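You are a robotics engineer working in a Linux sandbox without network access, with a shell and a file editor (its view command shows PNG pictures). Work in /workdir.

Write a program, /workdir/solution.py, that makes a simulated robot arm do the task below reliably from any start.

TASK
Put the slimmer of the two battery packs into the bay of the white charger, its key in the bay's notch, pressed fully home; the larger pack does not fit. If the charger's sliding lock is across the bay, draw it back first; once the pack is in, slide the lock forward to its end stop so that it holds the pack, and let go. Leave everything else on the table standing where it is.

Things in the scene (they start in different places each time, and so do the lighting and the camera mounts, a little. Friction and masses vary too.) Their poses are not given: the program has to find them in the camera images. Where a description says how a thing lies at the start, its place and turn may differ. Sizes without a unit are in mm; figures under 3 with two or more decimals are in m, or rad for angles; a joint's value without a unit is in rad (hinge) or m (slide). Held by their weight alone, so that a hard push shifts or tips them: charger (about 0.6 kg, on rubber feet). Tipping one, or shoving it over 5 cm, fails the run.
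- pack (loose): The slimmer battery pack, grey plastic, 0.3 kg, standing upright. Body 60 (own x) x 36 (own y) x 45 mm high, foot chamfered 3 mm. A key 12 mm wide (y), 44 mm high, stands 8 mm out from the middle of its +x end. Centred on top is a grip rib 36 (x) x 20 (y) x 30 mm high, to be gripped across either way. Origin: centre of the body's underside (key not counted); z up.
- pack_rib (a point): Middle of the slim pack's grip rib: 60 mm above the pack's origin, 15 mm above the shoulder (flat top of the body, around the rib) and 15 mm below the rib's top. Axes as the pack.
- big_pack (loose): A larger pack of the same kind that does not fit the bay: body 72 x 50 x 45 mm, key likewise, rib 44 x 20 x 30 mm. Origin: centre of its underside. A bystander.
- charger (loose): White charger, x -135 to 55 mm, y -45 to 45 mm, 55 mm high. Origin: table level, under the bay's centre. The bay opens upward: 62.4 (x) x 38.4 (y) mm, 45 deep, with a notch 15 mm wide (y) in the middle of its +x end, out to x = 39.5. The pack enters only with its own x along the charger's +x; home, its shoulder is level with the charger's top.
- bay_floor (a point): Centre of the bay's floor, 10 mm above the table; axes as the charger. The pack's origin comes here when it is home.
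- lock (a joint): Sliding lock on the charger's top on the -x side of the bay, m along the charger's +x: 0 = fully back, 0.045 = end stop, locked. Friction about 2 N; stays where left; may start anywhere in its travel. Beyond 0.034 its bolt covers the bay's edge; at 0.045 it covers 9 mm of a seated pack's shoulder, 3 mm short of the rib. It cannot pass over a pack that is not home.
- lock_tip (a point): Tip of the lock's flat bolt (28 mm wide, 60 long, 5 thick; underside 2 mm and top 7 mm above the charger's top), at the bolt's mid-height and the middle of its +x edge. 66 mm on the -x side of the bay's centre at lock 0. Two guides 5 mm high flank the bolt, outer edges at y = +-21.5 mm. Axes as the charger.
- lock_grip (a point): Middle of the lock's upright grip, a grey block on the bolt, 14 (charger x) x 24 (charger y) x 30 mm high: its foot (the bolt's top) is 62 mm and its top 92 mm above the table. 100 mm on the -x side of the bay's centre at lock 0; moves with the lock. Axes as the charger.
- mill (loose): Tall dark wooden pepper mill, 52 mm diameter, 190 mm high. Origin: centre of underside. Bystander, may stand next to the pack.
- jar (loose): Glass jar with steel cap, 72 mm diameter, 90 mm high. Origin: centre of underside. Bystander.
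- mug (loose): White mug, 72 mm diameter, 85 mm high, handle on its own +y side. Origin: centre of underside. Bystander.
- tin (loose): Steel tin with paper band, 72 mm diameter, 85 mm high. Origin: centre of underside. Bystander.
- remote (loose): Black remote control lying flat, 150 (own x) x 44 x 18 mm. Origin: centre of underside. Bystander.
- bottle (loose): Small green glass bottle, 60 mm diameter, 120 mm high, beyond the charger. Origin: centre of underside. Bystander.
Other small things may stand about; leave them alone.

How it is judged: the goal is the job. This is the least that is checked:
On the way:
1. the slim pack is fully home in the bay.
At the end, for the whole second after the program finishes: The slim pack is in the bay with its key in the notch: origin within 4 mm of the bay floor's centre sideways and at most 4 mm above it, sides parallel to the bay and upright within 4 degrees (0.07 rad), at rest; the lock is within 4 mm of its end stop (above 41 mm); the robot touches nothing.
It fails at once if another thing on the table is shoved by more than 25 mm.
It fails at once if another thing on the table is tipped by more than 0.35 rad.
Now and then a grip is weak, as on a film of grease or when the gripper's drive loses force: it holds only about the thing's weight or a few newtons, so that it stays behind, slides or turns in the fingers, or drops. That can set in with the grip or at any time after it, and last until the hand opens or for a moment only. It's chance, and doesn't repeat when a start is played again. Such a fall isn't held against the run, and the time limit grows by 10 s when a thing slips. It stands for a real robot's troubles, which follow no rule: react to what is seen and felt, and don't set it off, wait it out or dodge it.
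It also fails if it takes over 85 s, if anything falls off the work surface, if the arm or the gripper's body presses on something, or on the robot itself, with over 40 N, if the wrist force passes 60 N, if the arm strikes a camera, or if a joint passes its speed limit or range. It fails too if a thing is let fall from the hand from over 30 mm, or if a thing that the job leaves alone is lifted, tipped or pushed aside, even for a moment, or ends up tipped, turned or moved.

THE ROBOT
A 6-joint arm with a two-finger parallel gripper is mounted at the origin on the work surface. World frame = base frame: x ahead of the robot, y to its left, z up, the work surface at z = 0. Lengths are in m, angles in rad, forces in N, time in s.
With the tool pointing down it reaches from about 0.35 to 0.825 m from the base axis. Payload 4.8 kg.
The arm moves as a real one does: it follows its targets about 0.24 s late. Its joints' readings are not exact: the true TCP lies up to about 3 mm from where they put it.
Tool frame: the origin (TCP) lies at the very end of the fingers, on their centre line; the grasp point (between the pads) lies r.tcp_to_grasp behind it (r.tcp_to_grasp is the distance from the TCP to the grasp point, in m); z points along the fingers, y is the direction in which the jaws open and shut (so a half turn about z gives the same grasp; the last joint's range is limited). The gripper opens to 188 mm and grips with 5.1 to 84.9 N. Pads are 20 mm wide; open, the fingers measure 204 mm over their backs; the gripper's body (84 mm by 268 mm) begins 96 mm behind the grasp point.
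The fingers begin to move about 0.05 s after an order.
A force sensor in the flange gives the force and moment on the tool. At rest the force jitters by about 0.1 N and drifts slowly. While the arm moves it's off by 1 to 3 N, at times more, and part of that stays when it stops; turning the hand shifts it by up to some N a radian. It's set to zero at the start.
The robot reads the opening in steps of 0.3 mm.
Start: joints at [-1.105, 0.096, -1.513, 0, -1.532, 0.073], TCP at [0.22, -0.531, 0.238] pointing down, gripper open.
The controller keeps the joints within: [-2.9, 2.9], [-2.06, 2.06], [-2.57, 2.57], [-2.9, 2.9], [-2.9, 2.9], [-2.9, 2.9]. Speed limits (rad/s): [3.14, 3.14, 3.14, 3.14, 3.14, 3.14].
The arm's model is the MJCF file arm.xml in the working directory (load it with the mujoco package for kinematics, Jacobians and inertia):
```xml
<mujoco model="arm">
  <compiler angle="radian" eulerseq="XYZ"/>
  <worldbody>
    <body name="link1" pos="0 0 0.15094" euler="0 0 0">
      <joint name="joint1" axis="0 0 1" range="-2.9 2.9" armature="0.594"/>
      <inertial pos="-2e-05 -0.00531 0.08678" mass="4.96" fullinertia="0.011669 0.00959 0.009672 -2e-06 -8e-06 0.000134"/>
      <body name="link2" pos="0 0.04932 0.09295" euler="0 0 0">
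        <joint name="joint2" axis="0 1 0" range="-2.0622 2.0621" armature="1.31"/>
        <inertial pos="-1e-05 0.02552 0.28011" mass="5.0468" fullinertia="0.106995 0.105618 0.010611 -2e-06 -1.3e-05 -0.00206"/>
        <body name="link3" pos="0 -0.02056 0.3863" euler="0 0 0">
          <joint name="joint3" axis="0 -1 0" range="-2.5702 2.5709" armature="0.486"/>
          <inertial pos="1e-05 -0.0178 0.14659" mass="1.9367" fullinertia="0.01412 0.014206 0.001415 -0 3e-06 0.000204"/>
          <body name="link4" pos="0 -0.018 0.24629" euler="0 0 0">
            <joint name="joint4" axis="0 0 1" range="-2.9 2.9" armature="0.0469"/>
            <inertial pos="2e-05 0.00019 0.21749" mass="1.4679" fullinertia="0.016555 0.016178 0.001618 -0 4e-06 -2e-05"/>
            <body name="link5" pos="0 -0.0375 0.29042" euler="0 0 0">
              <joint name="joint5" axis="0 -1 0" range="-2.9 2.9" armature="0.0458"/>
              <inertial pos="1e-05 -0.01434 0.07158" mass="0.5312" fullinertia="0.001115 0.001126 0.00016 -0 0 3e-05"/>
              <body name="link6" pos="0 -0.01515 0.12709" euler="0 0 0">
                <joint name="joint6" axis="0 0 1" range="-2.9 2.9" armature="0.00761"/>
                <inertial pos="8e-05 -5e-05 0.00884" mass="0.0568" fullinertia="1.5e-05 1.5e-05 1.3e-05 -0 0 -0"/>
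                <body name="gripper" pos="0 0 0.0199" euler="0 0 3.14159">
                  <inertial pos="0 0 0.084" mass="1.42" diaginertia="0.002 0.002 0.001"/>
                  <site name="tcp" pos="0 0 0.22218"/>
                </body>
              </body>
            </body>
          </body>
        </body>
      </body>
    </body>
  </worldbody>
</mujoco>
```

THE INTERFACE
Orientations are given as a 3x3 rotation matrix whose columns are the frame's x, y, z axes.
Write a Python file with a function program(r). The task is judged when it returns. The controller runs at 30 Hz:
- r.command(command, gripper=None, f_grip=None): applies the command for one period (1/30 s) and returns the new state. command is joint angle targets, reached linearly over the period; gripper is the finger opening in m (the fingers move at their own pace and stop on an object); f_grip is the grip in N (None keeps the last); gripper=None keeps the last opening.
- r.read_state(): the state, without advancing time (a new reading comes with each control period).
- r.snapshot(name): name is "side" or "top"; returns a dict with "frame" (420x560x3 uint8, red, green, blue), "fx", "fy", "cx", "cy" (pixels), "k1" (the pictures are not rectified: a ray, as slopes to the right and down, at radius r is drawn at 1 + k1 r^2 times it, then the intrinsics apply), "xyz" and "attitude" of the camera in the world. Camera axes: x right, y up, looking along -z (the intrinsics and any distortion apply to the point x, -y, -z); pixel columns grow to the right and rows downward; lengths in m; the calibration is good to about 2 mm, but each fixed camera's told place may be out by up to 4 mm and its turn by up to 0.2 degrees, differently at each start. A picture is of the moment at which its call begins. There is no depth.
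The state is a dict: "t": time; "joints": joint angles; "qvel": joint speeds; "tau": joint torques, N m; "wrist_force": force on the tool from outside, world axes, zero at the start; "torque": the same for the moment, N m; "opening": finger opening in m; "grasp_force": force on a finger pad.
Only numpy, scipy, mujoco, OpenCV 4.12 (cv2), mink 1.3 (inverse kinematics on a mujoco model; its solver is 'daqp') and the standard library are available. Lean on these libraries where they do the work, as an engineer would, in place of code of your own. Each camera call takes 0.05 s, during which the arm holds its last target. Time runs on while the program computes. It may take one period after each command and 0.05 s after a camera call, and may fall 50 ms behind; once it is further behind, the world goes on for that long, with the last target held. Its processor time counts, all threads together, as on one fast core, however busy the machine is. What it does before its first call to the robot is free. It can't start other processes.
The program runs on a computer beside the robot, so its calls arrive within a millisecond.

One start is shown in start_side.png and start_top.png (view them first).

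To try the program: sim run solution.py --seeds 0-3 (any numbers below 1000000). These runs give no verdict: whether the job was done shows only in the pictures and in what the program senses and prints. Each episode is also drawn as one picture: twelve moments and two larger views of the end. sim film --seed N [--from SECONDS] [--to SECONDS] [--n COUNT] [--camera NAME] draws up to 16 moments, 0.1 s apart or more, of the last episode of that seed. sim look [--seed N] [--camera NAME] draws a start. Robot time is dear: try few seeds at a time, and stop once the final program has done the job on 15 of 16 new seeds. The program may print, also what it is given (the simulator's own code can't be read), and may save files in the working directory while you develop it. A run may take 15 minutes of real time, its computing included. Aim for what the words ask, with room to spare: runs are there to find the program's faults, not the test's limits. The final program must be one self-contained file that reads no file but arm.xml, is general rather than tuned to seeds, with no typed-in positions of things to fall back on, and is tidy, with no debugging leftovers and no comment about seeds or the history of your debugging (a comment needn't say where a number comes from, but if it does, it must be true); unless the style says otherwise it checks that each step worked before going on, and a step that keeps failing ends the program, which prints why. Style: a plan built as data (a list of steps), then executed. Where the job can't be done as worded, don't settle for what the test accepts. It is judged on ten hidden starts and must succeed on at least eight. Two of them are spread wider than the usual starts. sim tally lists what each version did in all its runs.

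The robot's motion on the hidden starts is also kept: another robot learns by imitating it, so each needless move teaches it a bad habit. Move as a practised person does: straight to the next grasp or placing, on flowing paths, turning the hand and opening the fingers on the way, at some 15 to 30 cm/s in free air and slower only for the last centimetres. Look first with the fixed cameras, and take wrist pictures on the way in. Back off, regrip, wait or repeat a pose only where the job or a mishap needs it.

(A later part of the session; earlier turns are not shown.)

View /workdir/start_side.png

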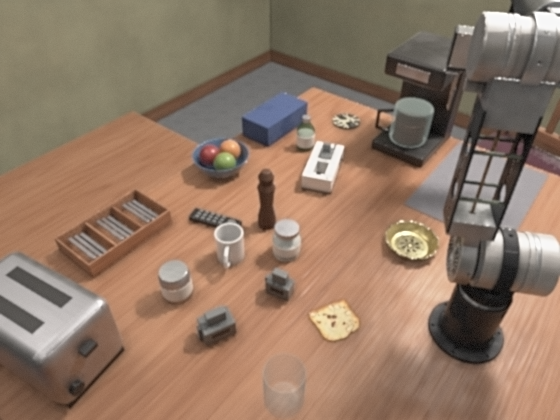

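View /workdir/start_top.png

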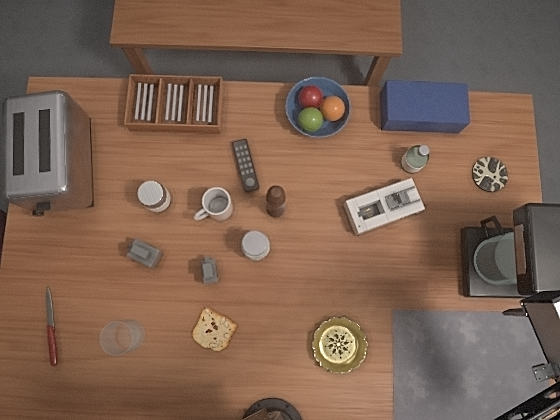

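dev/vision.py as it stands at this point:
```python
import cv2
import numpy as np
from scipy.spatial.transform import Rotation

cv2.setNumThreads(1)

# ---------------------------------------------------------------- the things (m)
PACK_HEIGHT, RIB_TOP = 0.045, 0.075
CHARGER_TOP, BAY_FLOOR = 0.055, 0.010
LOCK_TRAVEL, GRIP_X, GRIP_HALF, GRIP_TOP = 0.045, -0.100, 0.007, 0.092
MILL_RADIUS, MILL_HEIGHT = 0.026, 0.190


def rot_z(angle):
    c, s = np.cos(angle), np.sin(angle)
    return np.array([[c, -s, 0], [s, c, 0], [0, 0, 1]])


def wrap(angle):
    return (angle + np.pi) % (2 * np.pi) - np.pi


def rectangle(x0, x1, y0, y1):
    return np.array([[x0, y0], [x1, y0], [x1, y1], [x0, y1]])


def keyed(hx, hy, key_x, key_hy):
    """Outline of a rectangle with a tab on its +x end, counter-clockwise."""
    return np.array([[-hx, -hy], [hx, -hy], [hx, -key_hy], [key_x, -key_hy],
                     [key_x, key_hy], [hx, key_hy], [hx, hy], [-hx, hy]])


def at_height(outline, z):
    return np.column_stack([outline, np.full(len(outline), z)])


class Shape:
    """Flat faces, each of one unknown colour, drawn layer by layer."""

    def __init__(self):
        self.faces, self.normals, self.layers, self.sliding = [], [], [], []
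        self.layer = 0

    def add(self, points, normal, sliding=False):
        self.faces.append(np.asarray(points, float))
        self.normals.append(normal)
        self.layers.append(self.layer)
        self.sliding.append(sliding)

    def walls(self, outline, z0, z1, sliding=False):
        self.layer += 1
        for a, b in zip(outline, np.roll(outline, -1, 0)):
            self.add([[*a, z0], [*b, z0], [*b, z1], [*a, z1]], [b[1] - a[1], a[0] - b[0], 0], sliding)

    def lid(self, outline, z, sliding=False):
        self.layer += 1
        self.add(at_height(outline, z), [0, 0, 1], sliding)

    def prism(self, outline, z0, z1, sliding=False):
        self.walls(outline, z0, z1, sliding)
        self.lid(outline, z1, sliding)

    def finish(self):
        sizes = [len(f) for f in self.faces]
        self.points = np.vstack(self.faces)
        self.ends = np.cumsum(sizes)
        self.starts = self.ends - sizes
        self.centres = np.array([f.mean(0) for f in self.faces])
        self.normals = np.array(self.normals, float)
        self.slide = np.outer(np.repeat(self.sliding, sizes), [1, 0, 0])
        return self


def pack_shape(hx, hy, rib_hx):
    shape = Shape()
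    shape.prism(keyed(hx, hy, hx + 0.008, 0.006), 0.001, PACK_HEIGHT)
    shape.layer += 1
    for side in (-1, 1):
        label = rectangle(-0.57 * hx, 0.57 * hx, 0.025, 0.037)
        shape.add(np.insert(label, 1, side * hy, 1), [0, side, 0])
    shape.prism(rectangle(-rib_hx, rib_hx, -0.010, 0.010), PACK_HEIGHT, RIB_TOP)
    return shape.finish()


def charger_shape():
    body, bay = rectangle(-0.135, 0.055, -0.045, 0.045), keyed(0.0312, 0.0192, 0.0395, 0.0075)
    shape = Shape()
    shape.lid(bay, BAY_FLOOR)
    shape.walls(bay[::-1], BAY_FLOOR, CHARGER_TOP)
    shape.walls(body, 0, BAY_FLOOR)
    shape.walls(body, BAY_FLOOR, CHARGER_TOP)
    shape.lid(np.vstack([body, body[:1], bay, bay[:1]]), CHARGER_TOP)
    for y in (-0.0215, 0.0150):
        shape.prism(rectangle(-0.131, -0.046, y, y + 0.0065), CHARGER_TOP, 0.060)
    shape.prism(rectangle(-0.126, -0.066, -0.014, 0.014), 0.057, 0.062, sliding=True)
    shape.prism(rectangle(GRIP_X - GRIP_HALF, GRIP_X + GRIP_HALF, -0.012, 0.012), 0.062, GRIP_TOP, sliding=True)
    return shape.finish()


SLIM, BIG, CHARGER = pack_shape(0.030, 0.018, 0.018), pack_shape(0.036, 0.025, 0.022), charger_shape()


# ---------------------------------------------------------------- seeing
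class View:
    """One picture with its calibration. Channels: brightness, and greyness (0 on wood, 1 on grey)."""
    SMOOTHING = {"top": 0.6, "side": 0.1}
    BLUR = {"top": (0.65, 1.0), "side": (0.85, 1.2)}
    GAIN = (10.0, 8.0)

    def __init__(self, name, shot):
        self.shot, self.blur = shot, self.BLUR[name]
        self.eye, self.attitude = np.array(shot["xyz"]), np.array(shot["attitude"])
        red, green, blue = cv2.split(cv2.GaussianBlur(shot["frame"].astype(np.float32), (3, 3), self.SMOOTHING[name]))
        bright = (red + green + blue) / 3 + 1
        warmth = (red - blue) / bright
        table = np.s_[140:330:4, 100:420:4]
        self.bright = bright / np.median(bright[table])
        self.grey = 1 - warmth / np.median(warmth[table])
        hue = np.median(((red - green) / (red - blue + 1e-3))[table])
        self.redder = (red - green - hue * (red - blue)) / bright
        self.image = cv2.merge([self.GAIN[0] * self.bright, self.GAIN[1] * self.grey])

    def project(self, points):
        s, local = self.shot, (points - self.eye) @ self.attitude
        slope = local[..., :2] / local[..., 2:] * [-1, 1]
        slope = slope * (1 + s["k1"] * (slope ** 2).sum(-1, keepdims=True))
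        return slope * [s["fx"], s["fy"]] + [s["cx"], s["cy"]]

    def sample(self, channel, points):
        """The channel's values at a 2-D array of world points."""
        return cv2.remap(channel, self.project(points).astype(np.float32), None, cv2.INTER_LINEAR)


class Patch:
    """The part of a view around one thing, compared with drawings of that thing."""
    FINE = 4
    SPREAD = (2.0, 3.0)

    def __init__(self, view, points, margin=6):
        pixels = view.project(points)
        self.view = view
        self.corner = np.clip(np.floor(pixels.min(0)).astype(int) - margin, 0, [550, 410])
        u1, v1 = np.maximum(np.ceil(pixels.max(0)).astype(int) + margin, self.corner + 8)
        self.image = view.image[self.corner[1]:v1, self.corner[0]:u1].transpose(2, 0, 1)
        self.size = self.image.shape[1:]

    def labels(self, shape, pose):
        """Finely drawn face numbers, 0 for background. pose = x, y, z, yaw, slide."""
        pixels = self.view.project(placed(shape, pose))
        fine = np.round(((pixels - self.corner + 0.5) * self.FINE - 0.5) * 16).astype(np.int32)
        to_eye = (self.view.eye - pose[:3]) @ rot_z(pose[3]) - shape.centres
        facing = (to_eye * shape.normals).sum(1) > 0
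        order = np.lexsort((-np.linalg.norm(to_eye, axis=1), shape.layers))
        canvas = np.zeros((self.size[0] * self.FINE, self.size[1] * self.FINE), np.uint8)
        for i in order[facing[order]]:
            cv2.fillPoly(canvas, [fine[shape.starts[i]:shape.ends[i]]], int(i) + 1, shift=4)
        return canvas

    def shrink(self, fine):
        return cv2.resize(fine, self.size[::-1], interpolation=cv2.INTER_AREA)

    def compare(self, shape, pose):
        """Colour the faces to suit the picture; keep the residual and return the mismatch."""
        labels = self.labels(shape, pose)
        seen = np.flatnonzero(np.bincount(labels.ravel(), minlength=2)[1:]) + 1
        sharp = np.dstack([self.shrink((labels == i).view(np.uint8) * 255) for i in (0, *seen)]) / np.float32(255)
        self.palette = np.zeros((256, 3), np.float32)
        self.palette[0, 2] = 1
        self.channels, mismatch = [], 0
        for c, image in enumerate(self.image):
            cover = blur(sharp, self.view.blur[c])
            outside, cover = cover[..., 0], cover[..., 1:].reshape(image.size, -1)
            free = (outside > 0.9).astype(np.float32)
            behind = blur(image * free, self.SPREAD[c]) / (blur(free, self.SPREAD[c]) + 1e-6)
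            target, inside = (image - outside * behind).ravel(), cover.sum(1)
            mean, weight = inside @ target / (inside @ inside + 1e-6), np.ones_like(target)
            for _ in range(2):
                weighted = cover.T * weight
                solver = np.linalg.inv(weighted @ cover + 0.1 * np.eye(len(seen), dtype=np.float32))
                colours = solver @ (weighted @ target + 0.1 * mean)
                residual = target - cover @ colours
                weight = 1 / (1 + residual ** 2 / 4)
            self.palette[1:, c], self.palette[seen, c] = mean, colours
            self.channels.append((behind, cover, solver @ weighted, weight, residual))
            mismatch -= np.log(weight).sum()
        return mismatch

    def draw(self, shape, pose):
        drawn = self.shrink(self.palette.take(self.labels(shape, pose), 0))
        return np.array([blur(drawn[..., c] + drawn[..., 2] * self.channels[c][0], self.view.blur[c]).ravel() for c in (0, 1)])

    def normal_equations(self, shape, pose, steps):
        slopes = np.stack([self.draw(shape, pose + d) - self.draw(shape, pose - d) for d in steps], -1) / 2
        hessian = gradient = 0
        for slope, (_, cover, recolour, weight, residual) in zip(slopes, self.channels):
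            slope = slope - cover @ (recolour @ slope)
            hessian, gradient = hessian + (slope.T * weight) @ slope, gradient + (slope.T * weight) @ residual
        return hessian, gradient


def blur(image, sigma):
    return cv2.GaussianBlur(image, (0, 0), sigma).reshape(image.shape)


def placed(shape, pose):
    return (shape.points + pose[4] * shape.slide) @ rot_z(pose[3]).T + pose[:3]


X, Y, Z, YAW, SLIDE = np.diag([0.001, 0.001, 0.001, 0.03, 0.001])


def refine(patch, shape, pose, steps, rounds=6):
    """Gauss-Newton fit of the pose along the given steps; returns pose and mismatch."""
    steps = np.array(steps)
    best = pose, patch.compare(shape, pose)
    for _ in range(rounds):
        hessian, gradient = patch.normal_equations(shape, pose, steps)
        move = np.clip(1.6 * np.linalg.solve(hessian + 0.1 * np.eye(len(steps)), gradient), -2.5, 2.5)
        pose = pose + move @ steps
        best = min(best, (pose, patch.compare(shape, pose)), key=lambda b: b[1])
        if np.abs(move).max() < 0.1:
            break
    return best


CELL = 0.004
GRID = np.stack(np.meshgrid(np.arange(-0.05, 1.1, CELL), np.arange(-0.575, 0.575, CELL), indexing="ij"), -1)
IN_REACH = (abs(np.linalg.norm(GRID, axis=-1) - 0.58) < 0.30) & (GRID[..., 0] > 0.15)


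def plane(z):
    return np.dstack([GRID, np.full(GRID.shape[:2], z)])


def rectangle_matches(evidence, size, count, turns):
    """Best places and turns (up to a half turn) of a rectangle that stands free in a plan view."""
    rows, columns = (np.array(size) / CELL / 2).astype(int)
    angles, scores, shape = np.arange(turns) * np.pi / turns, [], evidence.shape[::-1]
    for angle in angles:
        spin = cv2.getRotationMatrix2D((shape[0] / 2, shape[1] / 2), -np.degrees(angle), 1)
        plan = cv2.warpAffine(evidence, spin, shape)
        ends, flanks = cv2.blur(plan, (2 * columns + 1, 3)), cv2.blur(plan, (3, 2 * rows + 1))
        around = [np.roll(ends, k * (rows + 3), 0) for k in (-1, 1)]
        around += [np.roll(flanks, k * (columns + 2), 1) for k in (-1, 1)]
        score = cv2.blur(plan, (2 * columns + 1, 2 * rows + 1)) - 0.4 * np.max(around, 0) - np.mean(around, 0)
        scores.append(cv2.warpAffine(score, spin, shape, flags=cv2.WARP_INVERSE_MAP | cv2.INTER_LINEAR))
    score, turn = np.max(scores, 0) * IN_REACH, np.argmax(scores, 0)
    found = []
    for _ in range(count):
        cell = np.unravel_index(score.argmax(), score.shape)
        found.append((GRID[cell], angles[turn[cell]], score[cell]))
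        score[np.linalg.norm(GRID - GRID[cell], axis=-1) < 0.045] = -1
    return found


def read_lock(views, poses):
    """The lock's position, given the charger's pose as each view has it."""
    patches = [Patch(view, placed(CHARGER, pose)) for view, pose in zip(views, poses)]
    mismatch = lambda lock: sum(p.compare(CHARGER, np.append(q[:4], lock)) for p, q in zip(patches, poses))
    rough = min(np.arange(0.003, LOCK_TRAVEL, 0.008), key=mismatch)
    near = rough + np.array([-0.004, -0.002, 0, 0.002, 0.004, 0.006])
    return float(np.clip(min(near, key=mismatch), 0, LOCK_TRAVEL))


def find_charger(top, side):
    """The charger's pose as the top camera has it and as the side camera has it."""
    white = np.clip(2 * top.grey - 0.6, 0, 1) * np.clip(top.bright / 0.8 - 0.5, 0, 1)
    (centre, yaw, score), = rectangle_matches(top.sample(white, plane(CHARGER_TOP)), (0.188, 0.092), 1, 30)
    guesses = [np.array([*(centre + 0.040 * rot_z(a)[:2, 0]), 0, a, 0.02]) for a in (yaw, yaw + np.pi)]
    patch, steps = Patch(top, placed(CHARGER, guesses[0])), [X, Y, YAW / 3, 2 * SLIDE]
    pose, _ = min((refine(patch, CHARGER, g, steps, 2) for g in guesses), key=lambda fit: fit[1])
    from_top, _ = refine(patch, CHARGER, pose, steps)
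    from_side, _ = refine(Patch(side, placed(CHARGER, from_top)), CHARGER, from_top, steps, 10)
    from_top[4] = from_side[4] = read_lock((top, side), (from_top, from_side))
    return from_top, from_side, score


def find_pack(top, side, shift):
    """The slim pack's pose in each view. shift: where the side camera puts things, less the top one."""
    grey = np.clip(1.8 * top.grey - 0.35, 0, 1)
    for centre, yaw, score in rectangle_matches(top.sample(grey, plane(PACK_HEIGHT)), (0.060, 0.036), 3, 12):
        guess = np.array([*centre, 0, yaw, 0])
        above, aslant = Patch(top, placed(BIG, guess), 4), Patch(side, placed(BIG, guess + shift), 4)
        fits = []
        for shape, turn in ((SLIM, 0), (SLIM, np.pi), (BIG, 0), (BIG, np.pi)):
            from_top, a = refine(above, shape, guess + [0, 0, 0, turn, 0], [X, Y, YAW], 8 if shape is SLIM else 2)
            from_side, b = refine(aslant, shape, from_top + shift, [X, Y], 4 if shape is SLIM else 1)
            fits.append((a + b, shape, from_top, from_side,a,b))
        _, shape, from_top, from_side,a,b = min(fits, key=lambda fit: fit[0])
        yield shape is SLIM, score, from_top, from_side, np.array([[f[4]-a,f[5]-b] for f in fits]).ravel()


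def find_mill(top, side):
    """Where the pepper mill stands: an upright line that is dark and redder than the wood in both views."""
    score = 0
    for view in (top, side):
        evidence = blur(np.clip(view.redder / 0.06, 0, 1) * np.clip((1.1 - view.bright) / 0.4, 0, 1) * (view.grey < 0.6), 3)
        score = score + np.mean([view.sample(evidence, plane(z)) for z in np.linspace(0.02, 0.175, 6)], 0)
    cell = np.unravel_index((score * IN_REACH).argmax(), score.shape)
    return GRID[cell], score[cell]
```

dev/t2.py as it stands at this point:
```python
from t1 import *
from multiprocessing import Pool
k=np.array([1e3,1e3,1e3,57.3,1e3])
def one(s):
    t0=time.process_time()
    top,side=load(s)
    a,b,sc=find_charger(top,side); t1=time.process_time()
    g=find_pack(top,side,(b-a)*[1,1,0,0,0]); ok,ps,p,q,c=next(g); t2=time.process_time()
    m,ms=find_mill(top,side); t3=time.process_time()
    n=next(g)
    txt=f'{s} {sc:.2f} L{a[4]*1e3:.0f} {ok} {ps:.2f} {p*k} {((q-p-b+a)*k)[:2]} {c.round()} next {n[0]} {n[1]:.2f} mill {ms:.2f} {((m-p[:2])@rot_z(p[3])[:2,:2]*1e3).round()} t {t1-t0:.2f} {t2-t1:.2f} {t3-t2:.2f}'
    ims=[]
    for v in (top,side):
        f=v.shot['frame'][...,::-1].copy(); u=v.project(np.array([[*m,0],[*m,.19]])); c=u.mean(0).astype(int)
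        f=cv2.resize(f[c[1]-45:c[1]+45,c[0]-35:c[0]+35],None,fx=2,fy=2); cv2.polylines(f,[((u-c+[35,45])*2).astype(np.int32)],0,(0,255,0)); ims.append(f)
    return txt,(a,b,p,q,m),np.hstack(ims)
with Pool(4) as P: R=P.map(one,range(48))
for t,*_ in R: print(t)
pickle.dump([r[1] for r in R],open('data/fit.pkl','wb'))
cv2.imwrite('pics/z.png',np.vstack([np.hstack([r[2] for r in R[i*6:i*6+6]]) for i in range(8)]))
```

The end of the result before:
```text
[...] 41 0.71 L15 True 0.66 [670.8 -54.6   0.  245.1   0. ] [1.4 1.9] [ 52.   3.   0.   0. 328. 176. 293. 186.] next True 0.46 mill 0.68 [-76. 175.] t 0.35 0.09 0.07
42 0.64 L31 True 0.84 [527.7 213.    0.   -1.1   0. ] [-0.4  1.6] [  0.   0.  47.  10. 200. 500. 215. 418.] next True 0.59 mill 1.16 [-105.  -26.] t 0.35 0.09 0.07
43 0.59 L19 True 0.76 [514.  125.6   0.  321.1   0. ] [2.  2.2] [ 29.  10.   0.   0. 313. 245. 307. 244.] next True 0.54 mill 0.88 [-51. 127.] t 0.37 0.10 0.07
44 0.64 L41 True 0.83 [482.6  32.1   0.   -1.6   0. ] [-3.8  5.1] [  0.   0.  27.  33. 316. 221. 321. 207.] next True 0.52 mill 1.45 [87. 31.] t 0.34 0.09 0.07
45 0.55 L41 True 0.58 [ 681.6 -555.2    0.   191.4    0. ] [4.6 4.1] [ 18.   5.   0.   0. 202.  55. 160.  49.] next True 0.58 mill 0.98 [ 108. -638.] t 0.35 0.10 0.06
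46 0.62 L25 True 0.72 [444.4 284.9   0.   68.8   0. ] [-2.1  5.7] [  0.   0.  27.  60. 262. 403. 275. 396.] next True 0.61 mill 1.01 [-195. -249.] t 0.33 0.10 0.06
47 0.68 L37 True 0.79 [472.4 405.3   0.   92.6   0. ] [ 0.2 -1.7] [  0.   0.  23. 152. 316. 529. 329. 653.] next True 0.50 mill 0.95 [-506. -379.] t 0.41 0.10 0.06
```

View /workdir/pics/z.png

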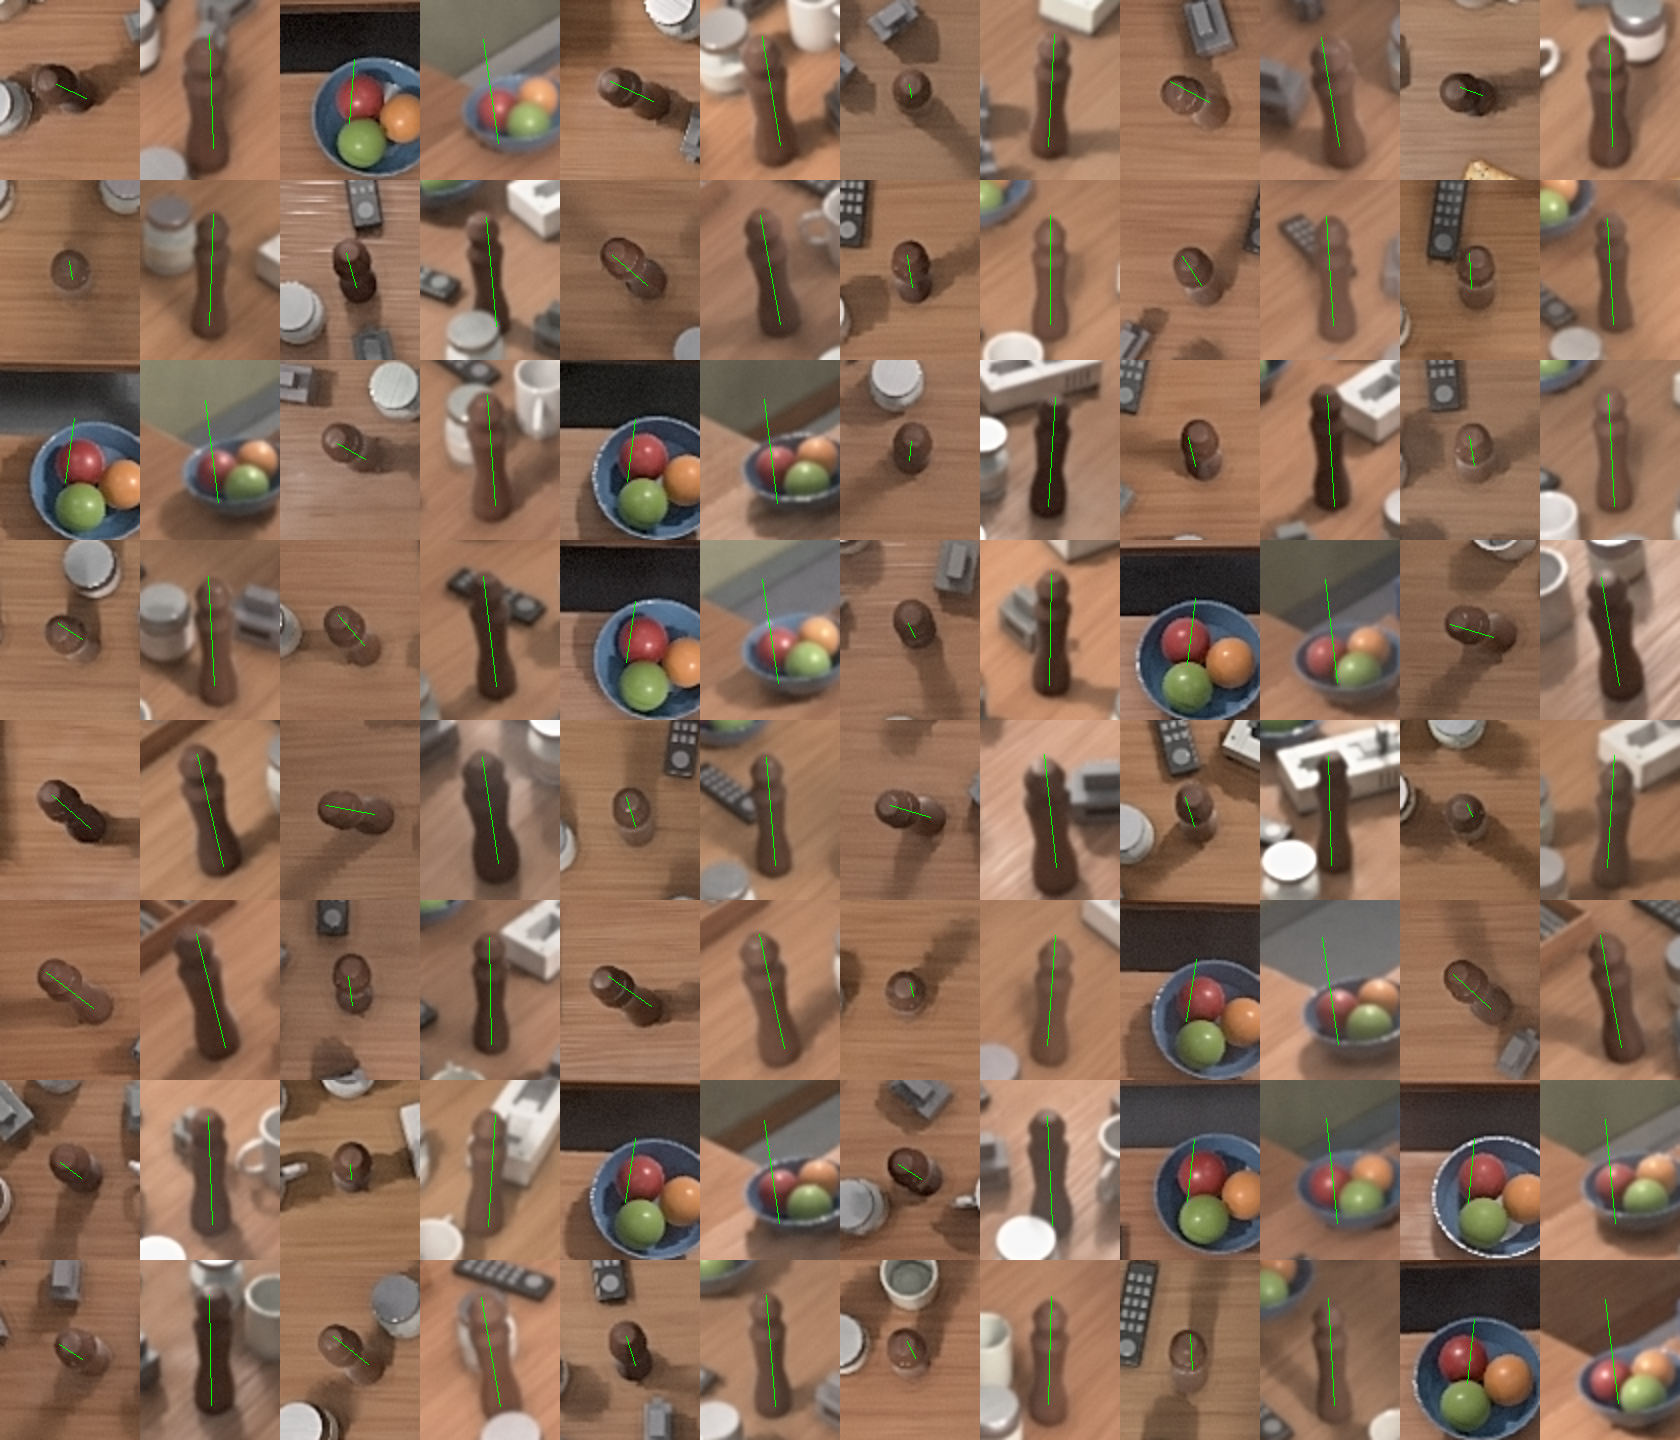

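```bash
cd /workdir; python - <<'E'
s=open('dev/vision.py').read()
s=s.replace('''        hue = np.median(((red - green) / (red - blue + 1e-3))[table])
        self.redder = (red - green - hue * (red - blue)) / bright
''','')
s=s.replace("- 0.58) < 0.30","- 0.56) < 0.28")
s=s[:s.index('def find_pack')]+'''def grey_things(top):
    """1 where the picture is greyer than the table around, glare included."""
    table = np.clip(blur(cv2.morphologyEx(blur(top.grey, 2), cv2.MORPH_OPEN, np.ones((41, 41))), 6), 0, 0.6)
    return np.clip(1.8 * (top.grey - table) / (1 - table) - 0.35, 0, 1)


def find_pack(top, side, shift):
    """The slim pack's pose in each view. shift: where the side camera puts things, less the top one."""
    found = []
    for centre, yaw, score in rectangle_matches(top.sample(grey_things(top), plane(PACK_HEIGHT)), (0.060, 0.036), 3, 12):
        guess = np.array([*centre, 0, yaw, 0])
        above, aslant = Patch(top, placed(BIG, guess), 4), Patch(side, placed(BIG, guess + shift), 4)
        fits = []
        for turn in (0, np.pi):
            from_top, a = refine(above, SLIM, guess + [0, 0, 0, turn, 0], [X, Y, YAW], 8)
            from_side, b = refine(aslant, SLIM, from_top + shift, [X, Y], 4)
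            fits.append((a + b, from_top, from_side))
        mismatch, from_top, from_side = min(fits, key=lambda fit: fit[0])
        as_big = refine(above, BIG, from_top, [X, Y, YAW], 2)[1] + aslant.compare(BIG, from_side)
        found.append((score + min(as_big - mismatch, 500) / 1000, from_top, from_side, abs(fits[0][0]-fits[1][0])))
    return sorted(found, key=lambda f: -f[0])


def find_mill(top, side):
    """Where the pepper mill stands: an upright line that is brown and darker than its surroundings in both views."""
    score = 1
    for view in (top, side):
        around = cv2.morphologyEx(blur(view.bright, 1.5), cv2.MORPH_CLOSE, np.ones((31, 31)))
        dark = np.clip((1 - view.bright / np.minimum(around, 1.2)) / 0.35, 0, 1)
        evidence = blur(dark * (abs(view.grey) < 0.7), 4)
        score = score * np.mean([view.sample(evidence, plane(z)) for z in np.linspace(0.02, 0.175, 6)], 0)
    cell = np.unravel_index((score * IN_REACH).argmax(), score.shape)
    return GRID[cell], score[cell], (score*IN_REACH)[np.linalg.norm(GRID-GRID[cell],axis=-1)>.06].max()
'''
open('dev/vision.py','w').write(s)
s=open('dev/t2.py').read()
s=s.replace("ok,ps,p,q,c=next(g)","ps,p,q,c=g[0]").replace("m,ms=","m,ms,m2=").replace("n=next(g)","n=g[1]").replace("{ok} ","").replace("{c.round()} next {n[0]} {n[1]:.2f}","key {c:.0f} next {n[0]:.2f}").replace("{ms:.2f}","{ms:.2f} {m2:.2f}")
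open('dev/t2.py','w').write(s)
E
OMP_NUM_THREADS=1 python dev/t2.py
```

View /workdir/pics/z.png

```text
0 0.59 L15 1.20 [527.5 121.7   0.  289.8   0. ] [ 0.4 -3.4] key 49 next 0.82 mill 0.85 0.53 [-124.  -63.] t 0.38 0.18 0.07
1 0.64 L3 1.23 [490.1 -34.2   0.  184.7   0. ] [-0.8  2.4] key 55 next 0.70 mill 0.81 0.33 [-127. -234.] t 0.34 0.19 0.07
2 0.62 L35 1.24 [423.7 274.7   0.  165.4   0. ] [-1.8  0.2] key 89 next 0.74 mill 0.87 0.45 [-27. -80.] t 0.36 0.19 0.07
3 0.64 L29 1.24 [538.6  40.8   0.  308.2   0. ] [-1.5  2.4] key 79 next 0.76 mill 0.80 0.53 [ -48. -106.] t 0.33 0.20 0.07
4 0.70 L35 1.10 [664.8 156.6   0.  154.7   0. ] [-1.3  1.8] key 57 next 0.74 mill 0.68 0.47 [227. -43.] t 0.37 0.20 0.07
5 0.52 L31 1.22 [566.4 -22.4   0.  223.7   0. ] [-0.7  2.5] key 70 next 0.73 mill 0.86 0.43 [  -2. -274.] t 0.30 0.20 0.07
6 0.73 L17 1.25 [357.3 384.4   0.  102.8   0. ] [1.  4.5] key 158 next 0.66 mill 0.69 0.39 [-395.  -46.] t 0.35 0.21 0.07
7 0.59 L5 1.24 [459.  317.    0.   56.8   0. ] [-2.9  3.8] key 59 next 0.77 mill 0.67 0.62 [-141. -230.] t 0.36 0.20 0.07
8 0.71 L33 1.22 [459.7  84.6   0.  320.    0. ] [-1.   1.5] key 56 next 0.61 mill 0.69 0.56 [-51. 214.] t 0.33 0.20 0.07
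9 0.65 L13 1.23 [452.2 263.8   0.  258.3   0. ] [-1.9 -2.2] key 72 next 0.69 mill 0.81 0.78 [201. 166.] t 0.36 0.20 0.07
10 0.47 L15 1.29 [478.2 240.8   0.  149.8   0. ] [-0.9 -1.4] key 86 next 0.65 mill 0.76 0.44 [-130.   40.] t 0.34 0.20 0.07
11 0.64 L11 1.22 [421.8 352.2   0.  282.6   0. ] [-0.1  2.6] key 88 next 0.68 mill 0.71 0.35 [370. 102.] t 0.36 0.20 0.07
12 0.65 L29 1.27 [478.7 312.9   0.   97.1   0. ] [-4.1  2. ] key 71 next 0.65 mill 0.85 0.57 [-239.  -46.] t 0.32 0.21 0.07
13 0.68 L41 1.17 [530.7 420.1   0.  248.9   0. ] [-0.7 -1. ] key 108 next 0.69 mill 0.89 0.34 [214.  22.] t 0.33 0.21 0.07
14 0.70 L33 1.15 [482.3 362.9   0.  203.2   0. ] [-0.5  2.2] key 221 next 0.80 mill 0.72 0.51 [155. 310.] t 0.31 0.22 0.07
15 0.71 L19 1.18 [651.4 202.6   0.   53.2   0. ] [0.2 1.5] key 73 next 0.52 mill 0.67 0.47 [-274.   36.] t 0.35 0.21 0.07
16 0.64 L29 1.22 [520.8 145.3   0.   52.4   0. ] [-0.8  4.5] key 69 next 0.72 mill 0.86 0.46 [ -73. -103.] t 0.30 0.22 0.07
17 0.59 L21 1.32 [574.  321.6   0.   86.7   0. ] [-2.4  6.1] key 77 next 0.74 mill 0.66 0.32 [-289.   -9.] t 0.32 0.21 0.07
18 0.51 L33 1.22 [466.  -64.2   0.  316.1   0. ] [1.3 1.8] key 49 next 0.67 mill 0.77 0.33 [-167.  163.] t 0.35 0.20 0.07
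19 0.68 L21 1.19 [482.4 399.    0.  244.1   0. ] [-1.2  7.2] key 109 next 0.67 mill 0.89 0.44 [136. 164.] t 0.36 0.22 0.07
20 0.57 L19 1.11 [631.6 250.5   0.  150.8   0. ] [-1.3  0.8] key 107 next 0.78 mill 0.57 0.48 [121. 138.] t 0.32 0.20 0.07
21 0.63 L0 1.19 [485.2 191.2   0.  132.5   0. ] [ 0.4 -0.7] key 110 next 0.74 mill 0.90 0.66 [-67. 114.] t 0.36 0.18 0.07
22 0.68 L25 1.27 [565.3  98.6   0.   83.    0. ] [-0.2 -0.8] key 107 next 0.81 mill 0.82 0.66 [-77. -42.] t 0.30 0.19 0.07
23 0.65 L19 1.26 [542.8 -52.3   0.   30.9   0. ] [-2.1 -1.8] key 77 next 0.87 mill 0.68 0.57 [ 98. 391.] t 0.36 0.21 0.07
24 0.73 L33 1.35 [478.3  -9.8   0.  182.7   0. ] [-1.1  3.8] key 99 next 0.64 mill 0.90 0.43 [-119. -330.] t 0.31 0.19 0.07
25 0.71 L1 1.26 [493.   58.1   0.  -11.2   0. ] [0.3 2.3] key 30 next 0.61 mill 0.87 0.70 [-151.  271.] t 0.33 0.20 0.07
26 0.64 L21 1.24 [368.5 223.2   0.  131.8   0. ] [-3.1  3. ] key 119 next 0.67 mill 0.70 0.42 [-248.  -70.] t 0.32 0.20 0.07
27 0.63 L25 1.18 [684.8 210.6   0.  280.4   0. ] [-0.5  0.1] key 58 next 0.69 mill 0.86 0.57 [-163. -258.] t 0.33 0.19 0.07
28 0.72 L7 1.26 [459.4 194.8   0.  288.1   0. ] [ 1.4 -0.8] key 93 next 0.61 mill 0.91 0.82 [155.  57.] t 0.34 0.20 0.07
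29 0.66 L33 1.26 [498.4 252.8   0.  280.1   0. ] [ 0.3 -1. ] key 83 next 0.71 mill 0.90 0.60 [ 177. -121.] t 0.34 0.20 0.07
30 0.72 L41 1.22 [536.  252.4   0.  236.6   0. ] [0.3 6.1] key 85 next 0.70 mill 0.82 0.51 [-126.    1.] t 0.33 0.20 0.07
31 0.57 L17 1.23 [432.   59.9   0.  107.4   0. ] [1.2 1.5] key 95 next 0.72 mill 0.82 0.46 [ -38. -112.] t 0.31 0.19 0.07
32 0.65 L31 1.17 [435.6 326.8   0.   80.4   0. ] [-0.4 -0.7] key 117 next 0.69 mill 0.86 0.48 [  17. -134.] t 0.32 0.19 0.07
33 0.57 L31 1.08 [618.9  66.7   0.  221.2   0. ] [-2.  -0.9] key 67 next 0.77 mill 0.76 0.43 [171. -79.] t 0.34 0.20 0.07
34 0.68 L43 1.20 [502.1 -78.4   0.  189.9   0. ] [0.6 0.7] key 69 next 0.49 mill 0.91 0.59 [ -85. -281.] t 0.32 0.20 0.07
35 0.70 L3 1.23 [529.9 233.7   0.  330.1   0. ] [-0.8 -0.6] key 67 next 0.69 mill 0.82 0.37 [44. 75.] t 0.32 0.20 0.07
36 0.70 L17 1.19 [548.6  90.3   0.  185.6   0. ] [-4.3  1.6] key 11 next 0.69 mill 0.90 0.61 [ 87. -83.] t 0.33 0.21 0.07
37 0.65 L0 1.31 [632.3 188.7   0.   -0.9   0. ] [-0.2  4.8] key 39 next 0.72 mill 0.87 0.70 [-212. -131.] t 0.34 0.20 0.07
38 0.67 L45 1.19 [618.4 205.5   0.  261.9   0. ] [0.8 2.2] key 97 next 0.65 mill 0.89 0.61 [ 10. -92.] t 0.33 0.18 0.07
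39 0.56 L11 1.23 [475.5 -29.6   0.  254.9   0. ] [ 0.7 -1.5] key 20 next 0.65 mill 0.82 0.75 [-192.  -82.] t 0.32 0.19 0.07
40 0.58 L5 1.19 [580.6  89.3   0.  222.2   0. ] [0.3 5.5] key 88 next 0.72 mill 0.83 0.38 [138. -54.] t 0.36 0.20 0.07
41 0.71 L15 1.16 [670.8 -54.6   0.  245.1   0. ] [1.4 1.9] key 54 next 0.67 mill 0.91 0.70 [-272. -202.] t 0.34 0.19 0.07
42 0.64 L31 1.34 [527.7 213.    0.   -1.1   0. ] [-0.4  1.6] key 58 next 0.60 mill 0.83 0.67 [-113.  -34.] t 0.32 0.19 0.07
43 0.59 L19 1.26 [514.  125.6   0.  321.1   0. ] [2.  2.2] key 39 next 0.75 mill 0.79 0.50 [-49. 124.] t 0.34 0.21 0.07
44 0.64 L41 1.33 [482.6  32.1   0.   -1.6   0. ] [-3.8  5.1] key 60 next 0.75 mill 0.85 0.79 [82. 35.] t 0.33 0.21 0.07
45 0.55 L41 1.08 [564.2 263.7   0.  290.6   0. ] [-1.8  3. ] key 103 next 0.72 mill 0.74 0.39 [ 171. -178.] t 0.32 0.20 0.07
46 0.62 L25 1.22 [444.4 284.9   0.   68.8   0. ] [-2.1  5.7] key 87 next 0.69 mill 0.58 0.52 [-194. -262.] t 0.31 0.20 0.07
47 0.68 L37 1.29 [472.4 405.3   0.   92.6   0. ] [ 0.2 -1.7] key 174 next 0.74 mill 0.92 0.65 [-241. -103.] t 0.36 0.20 0.07
```

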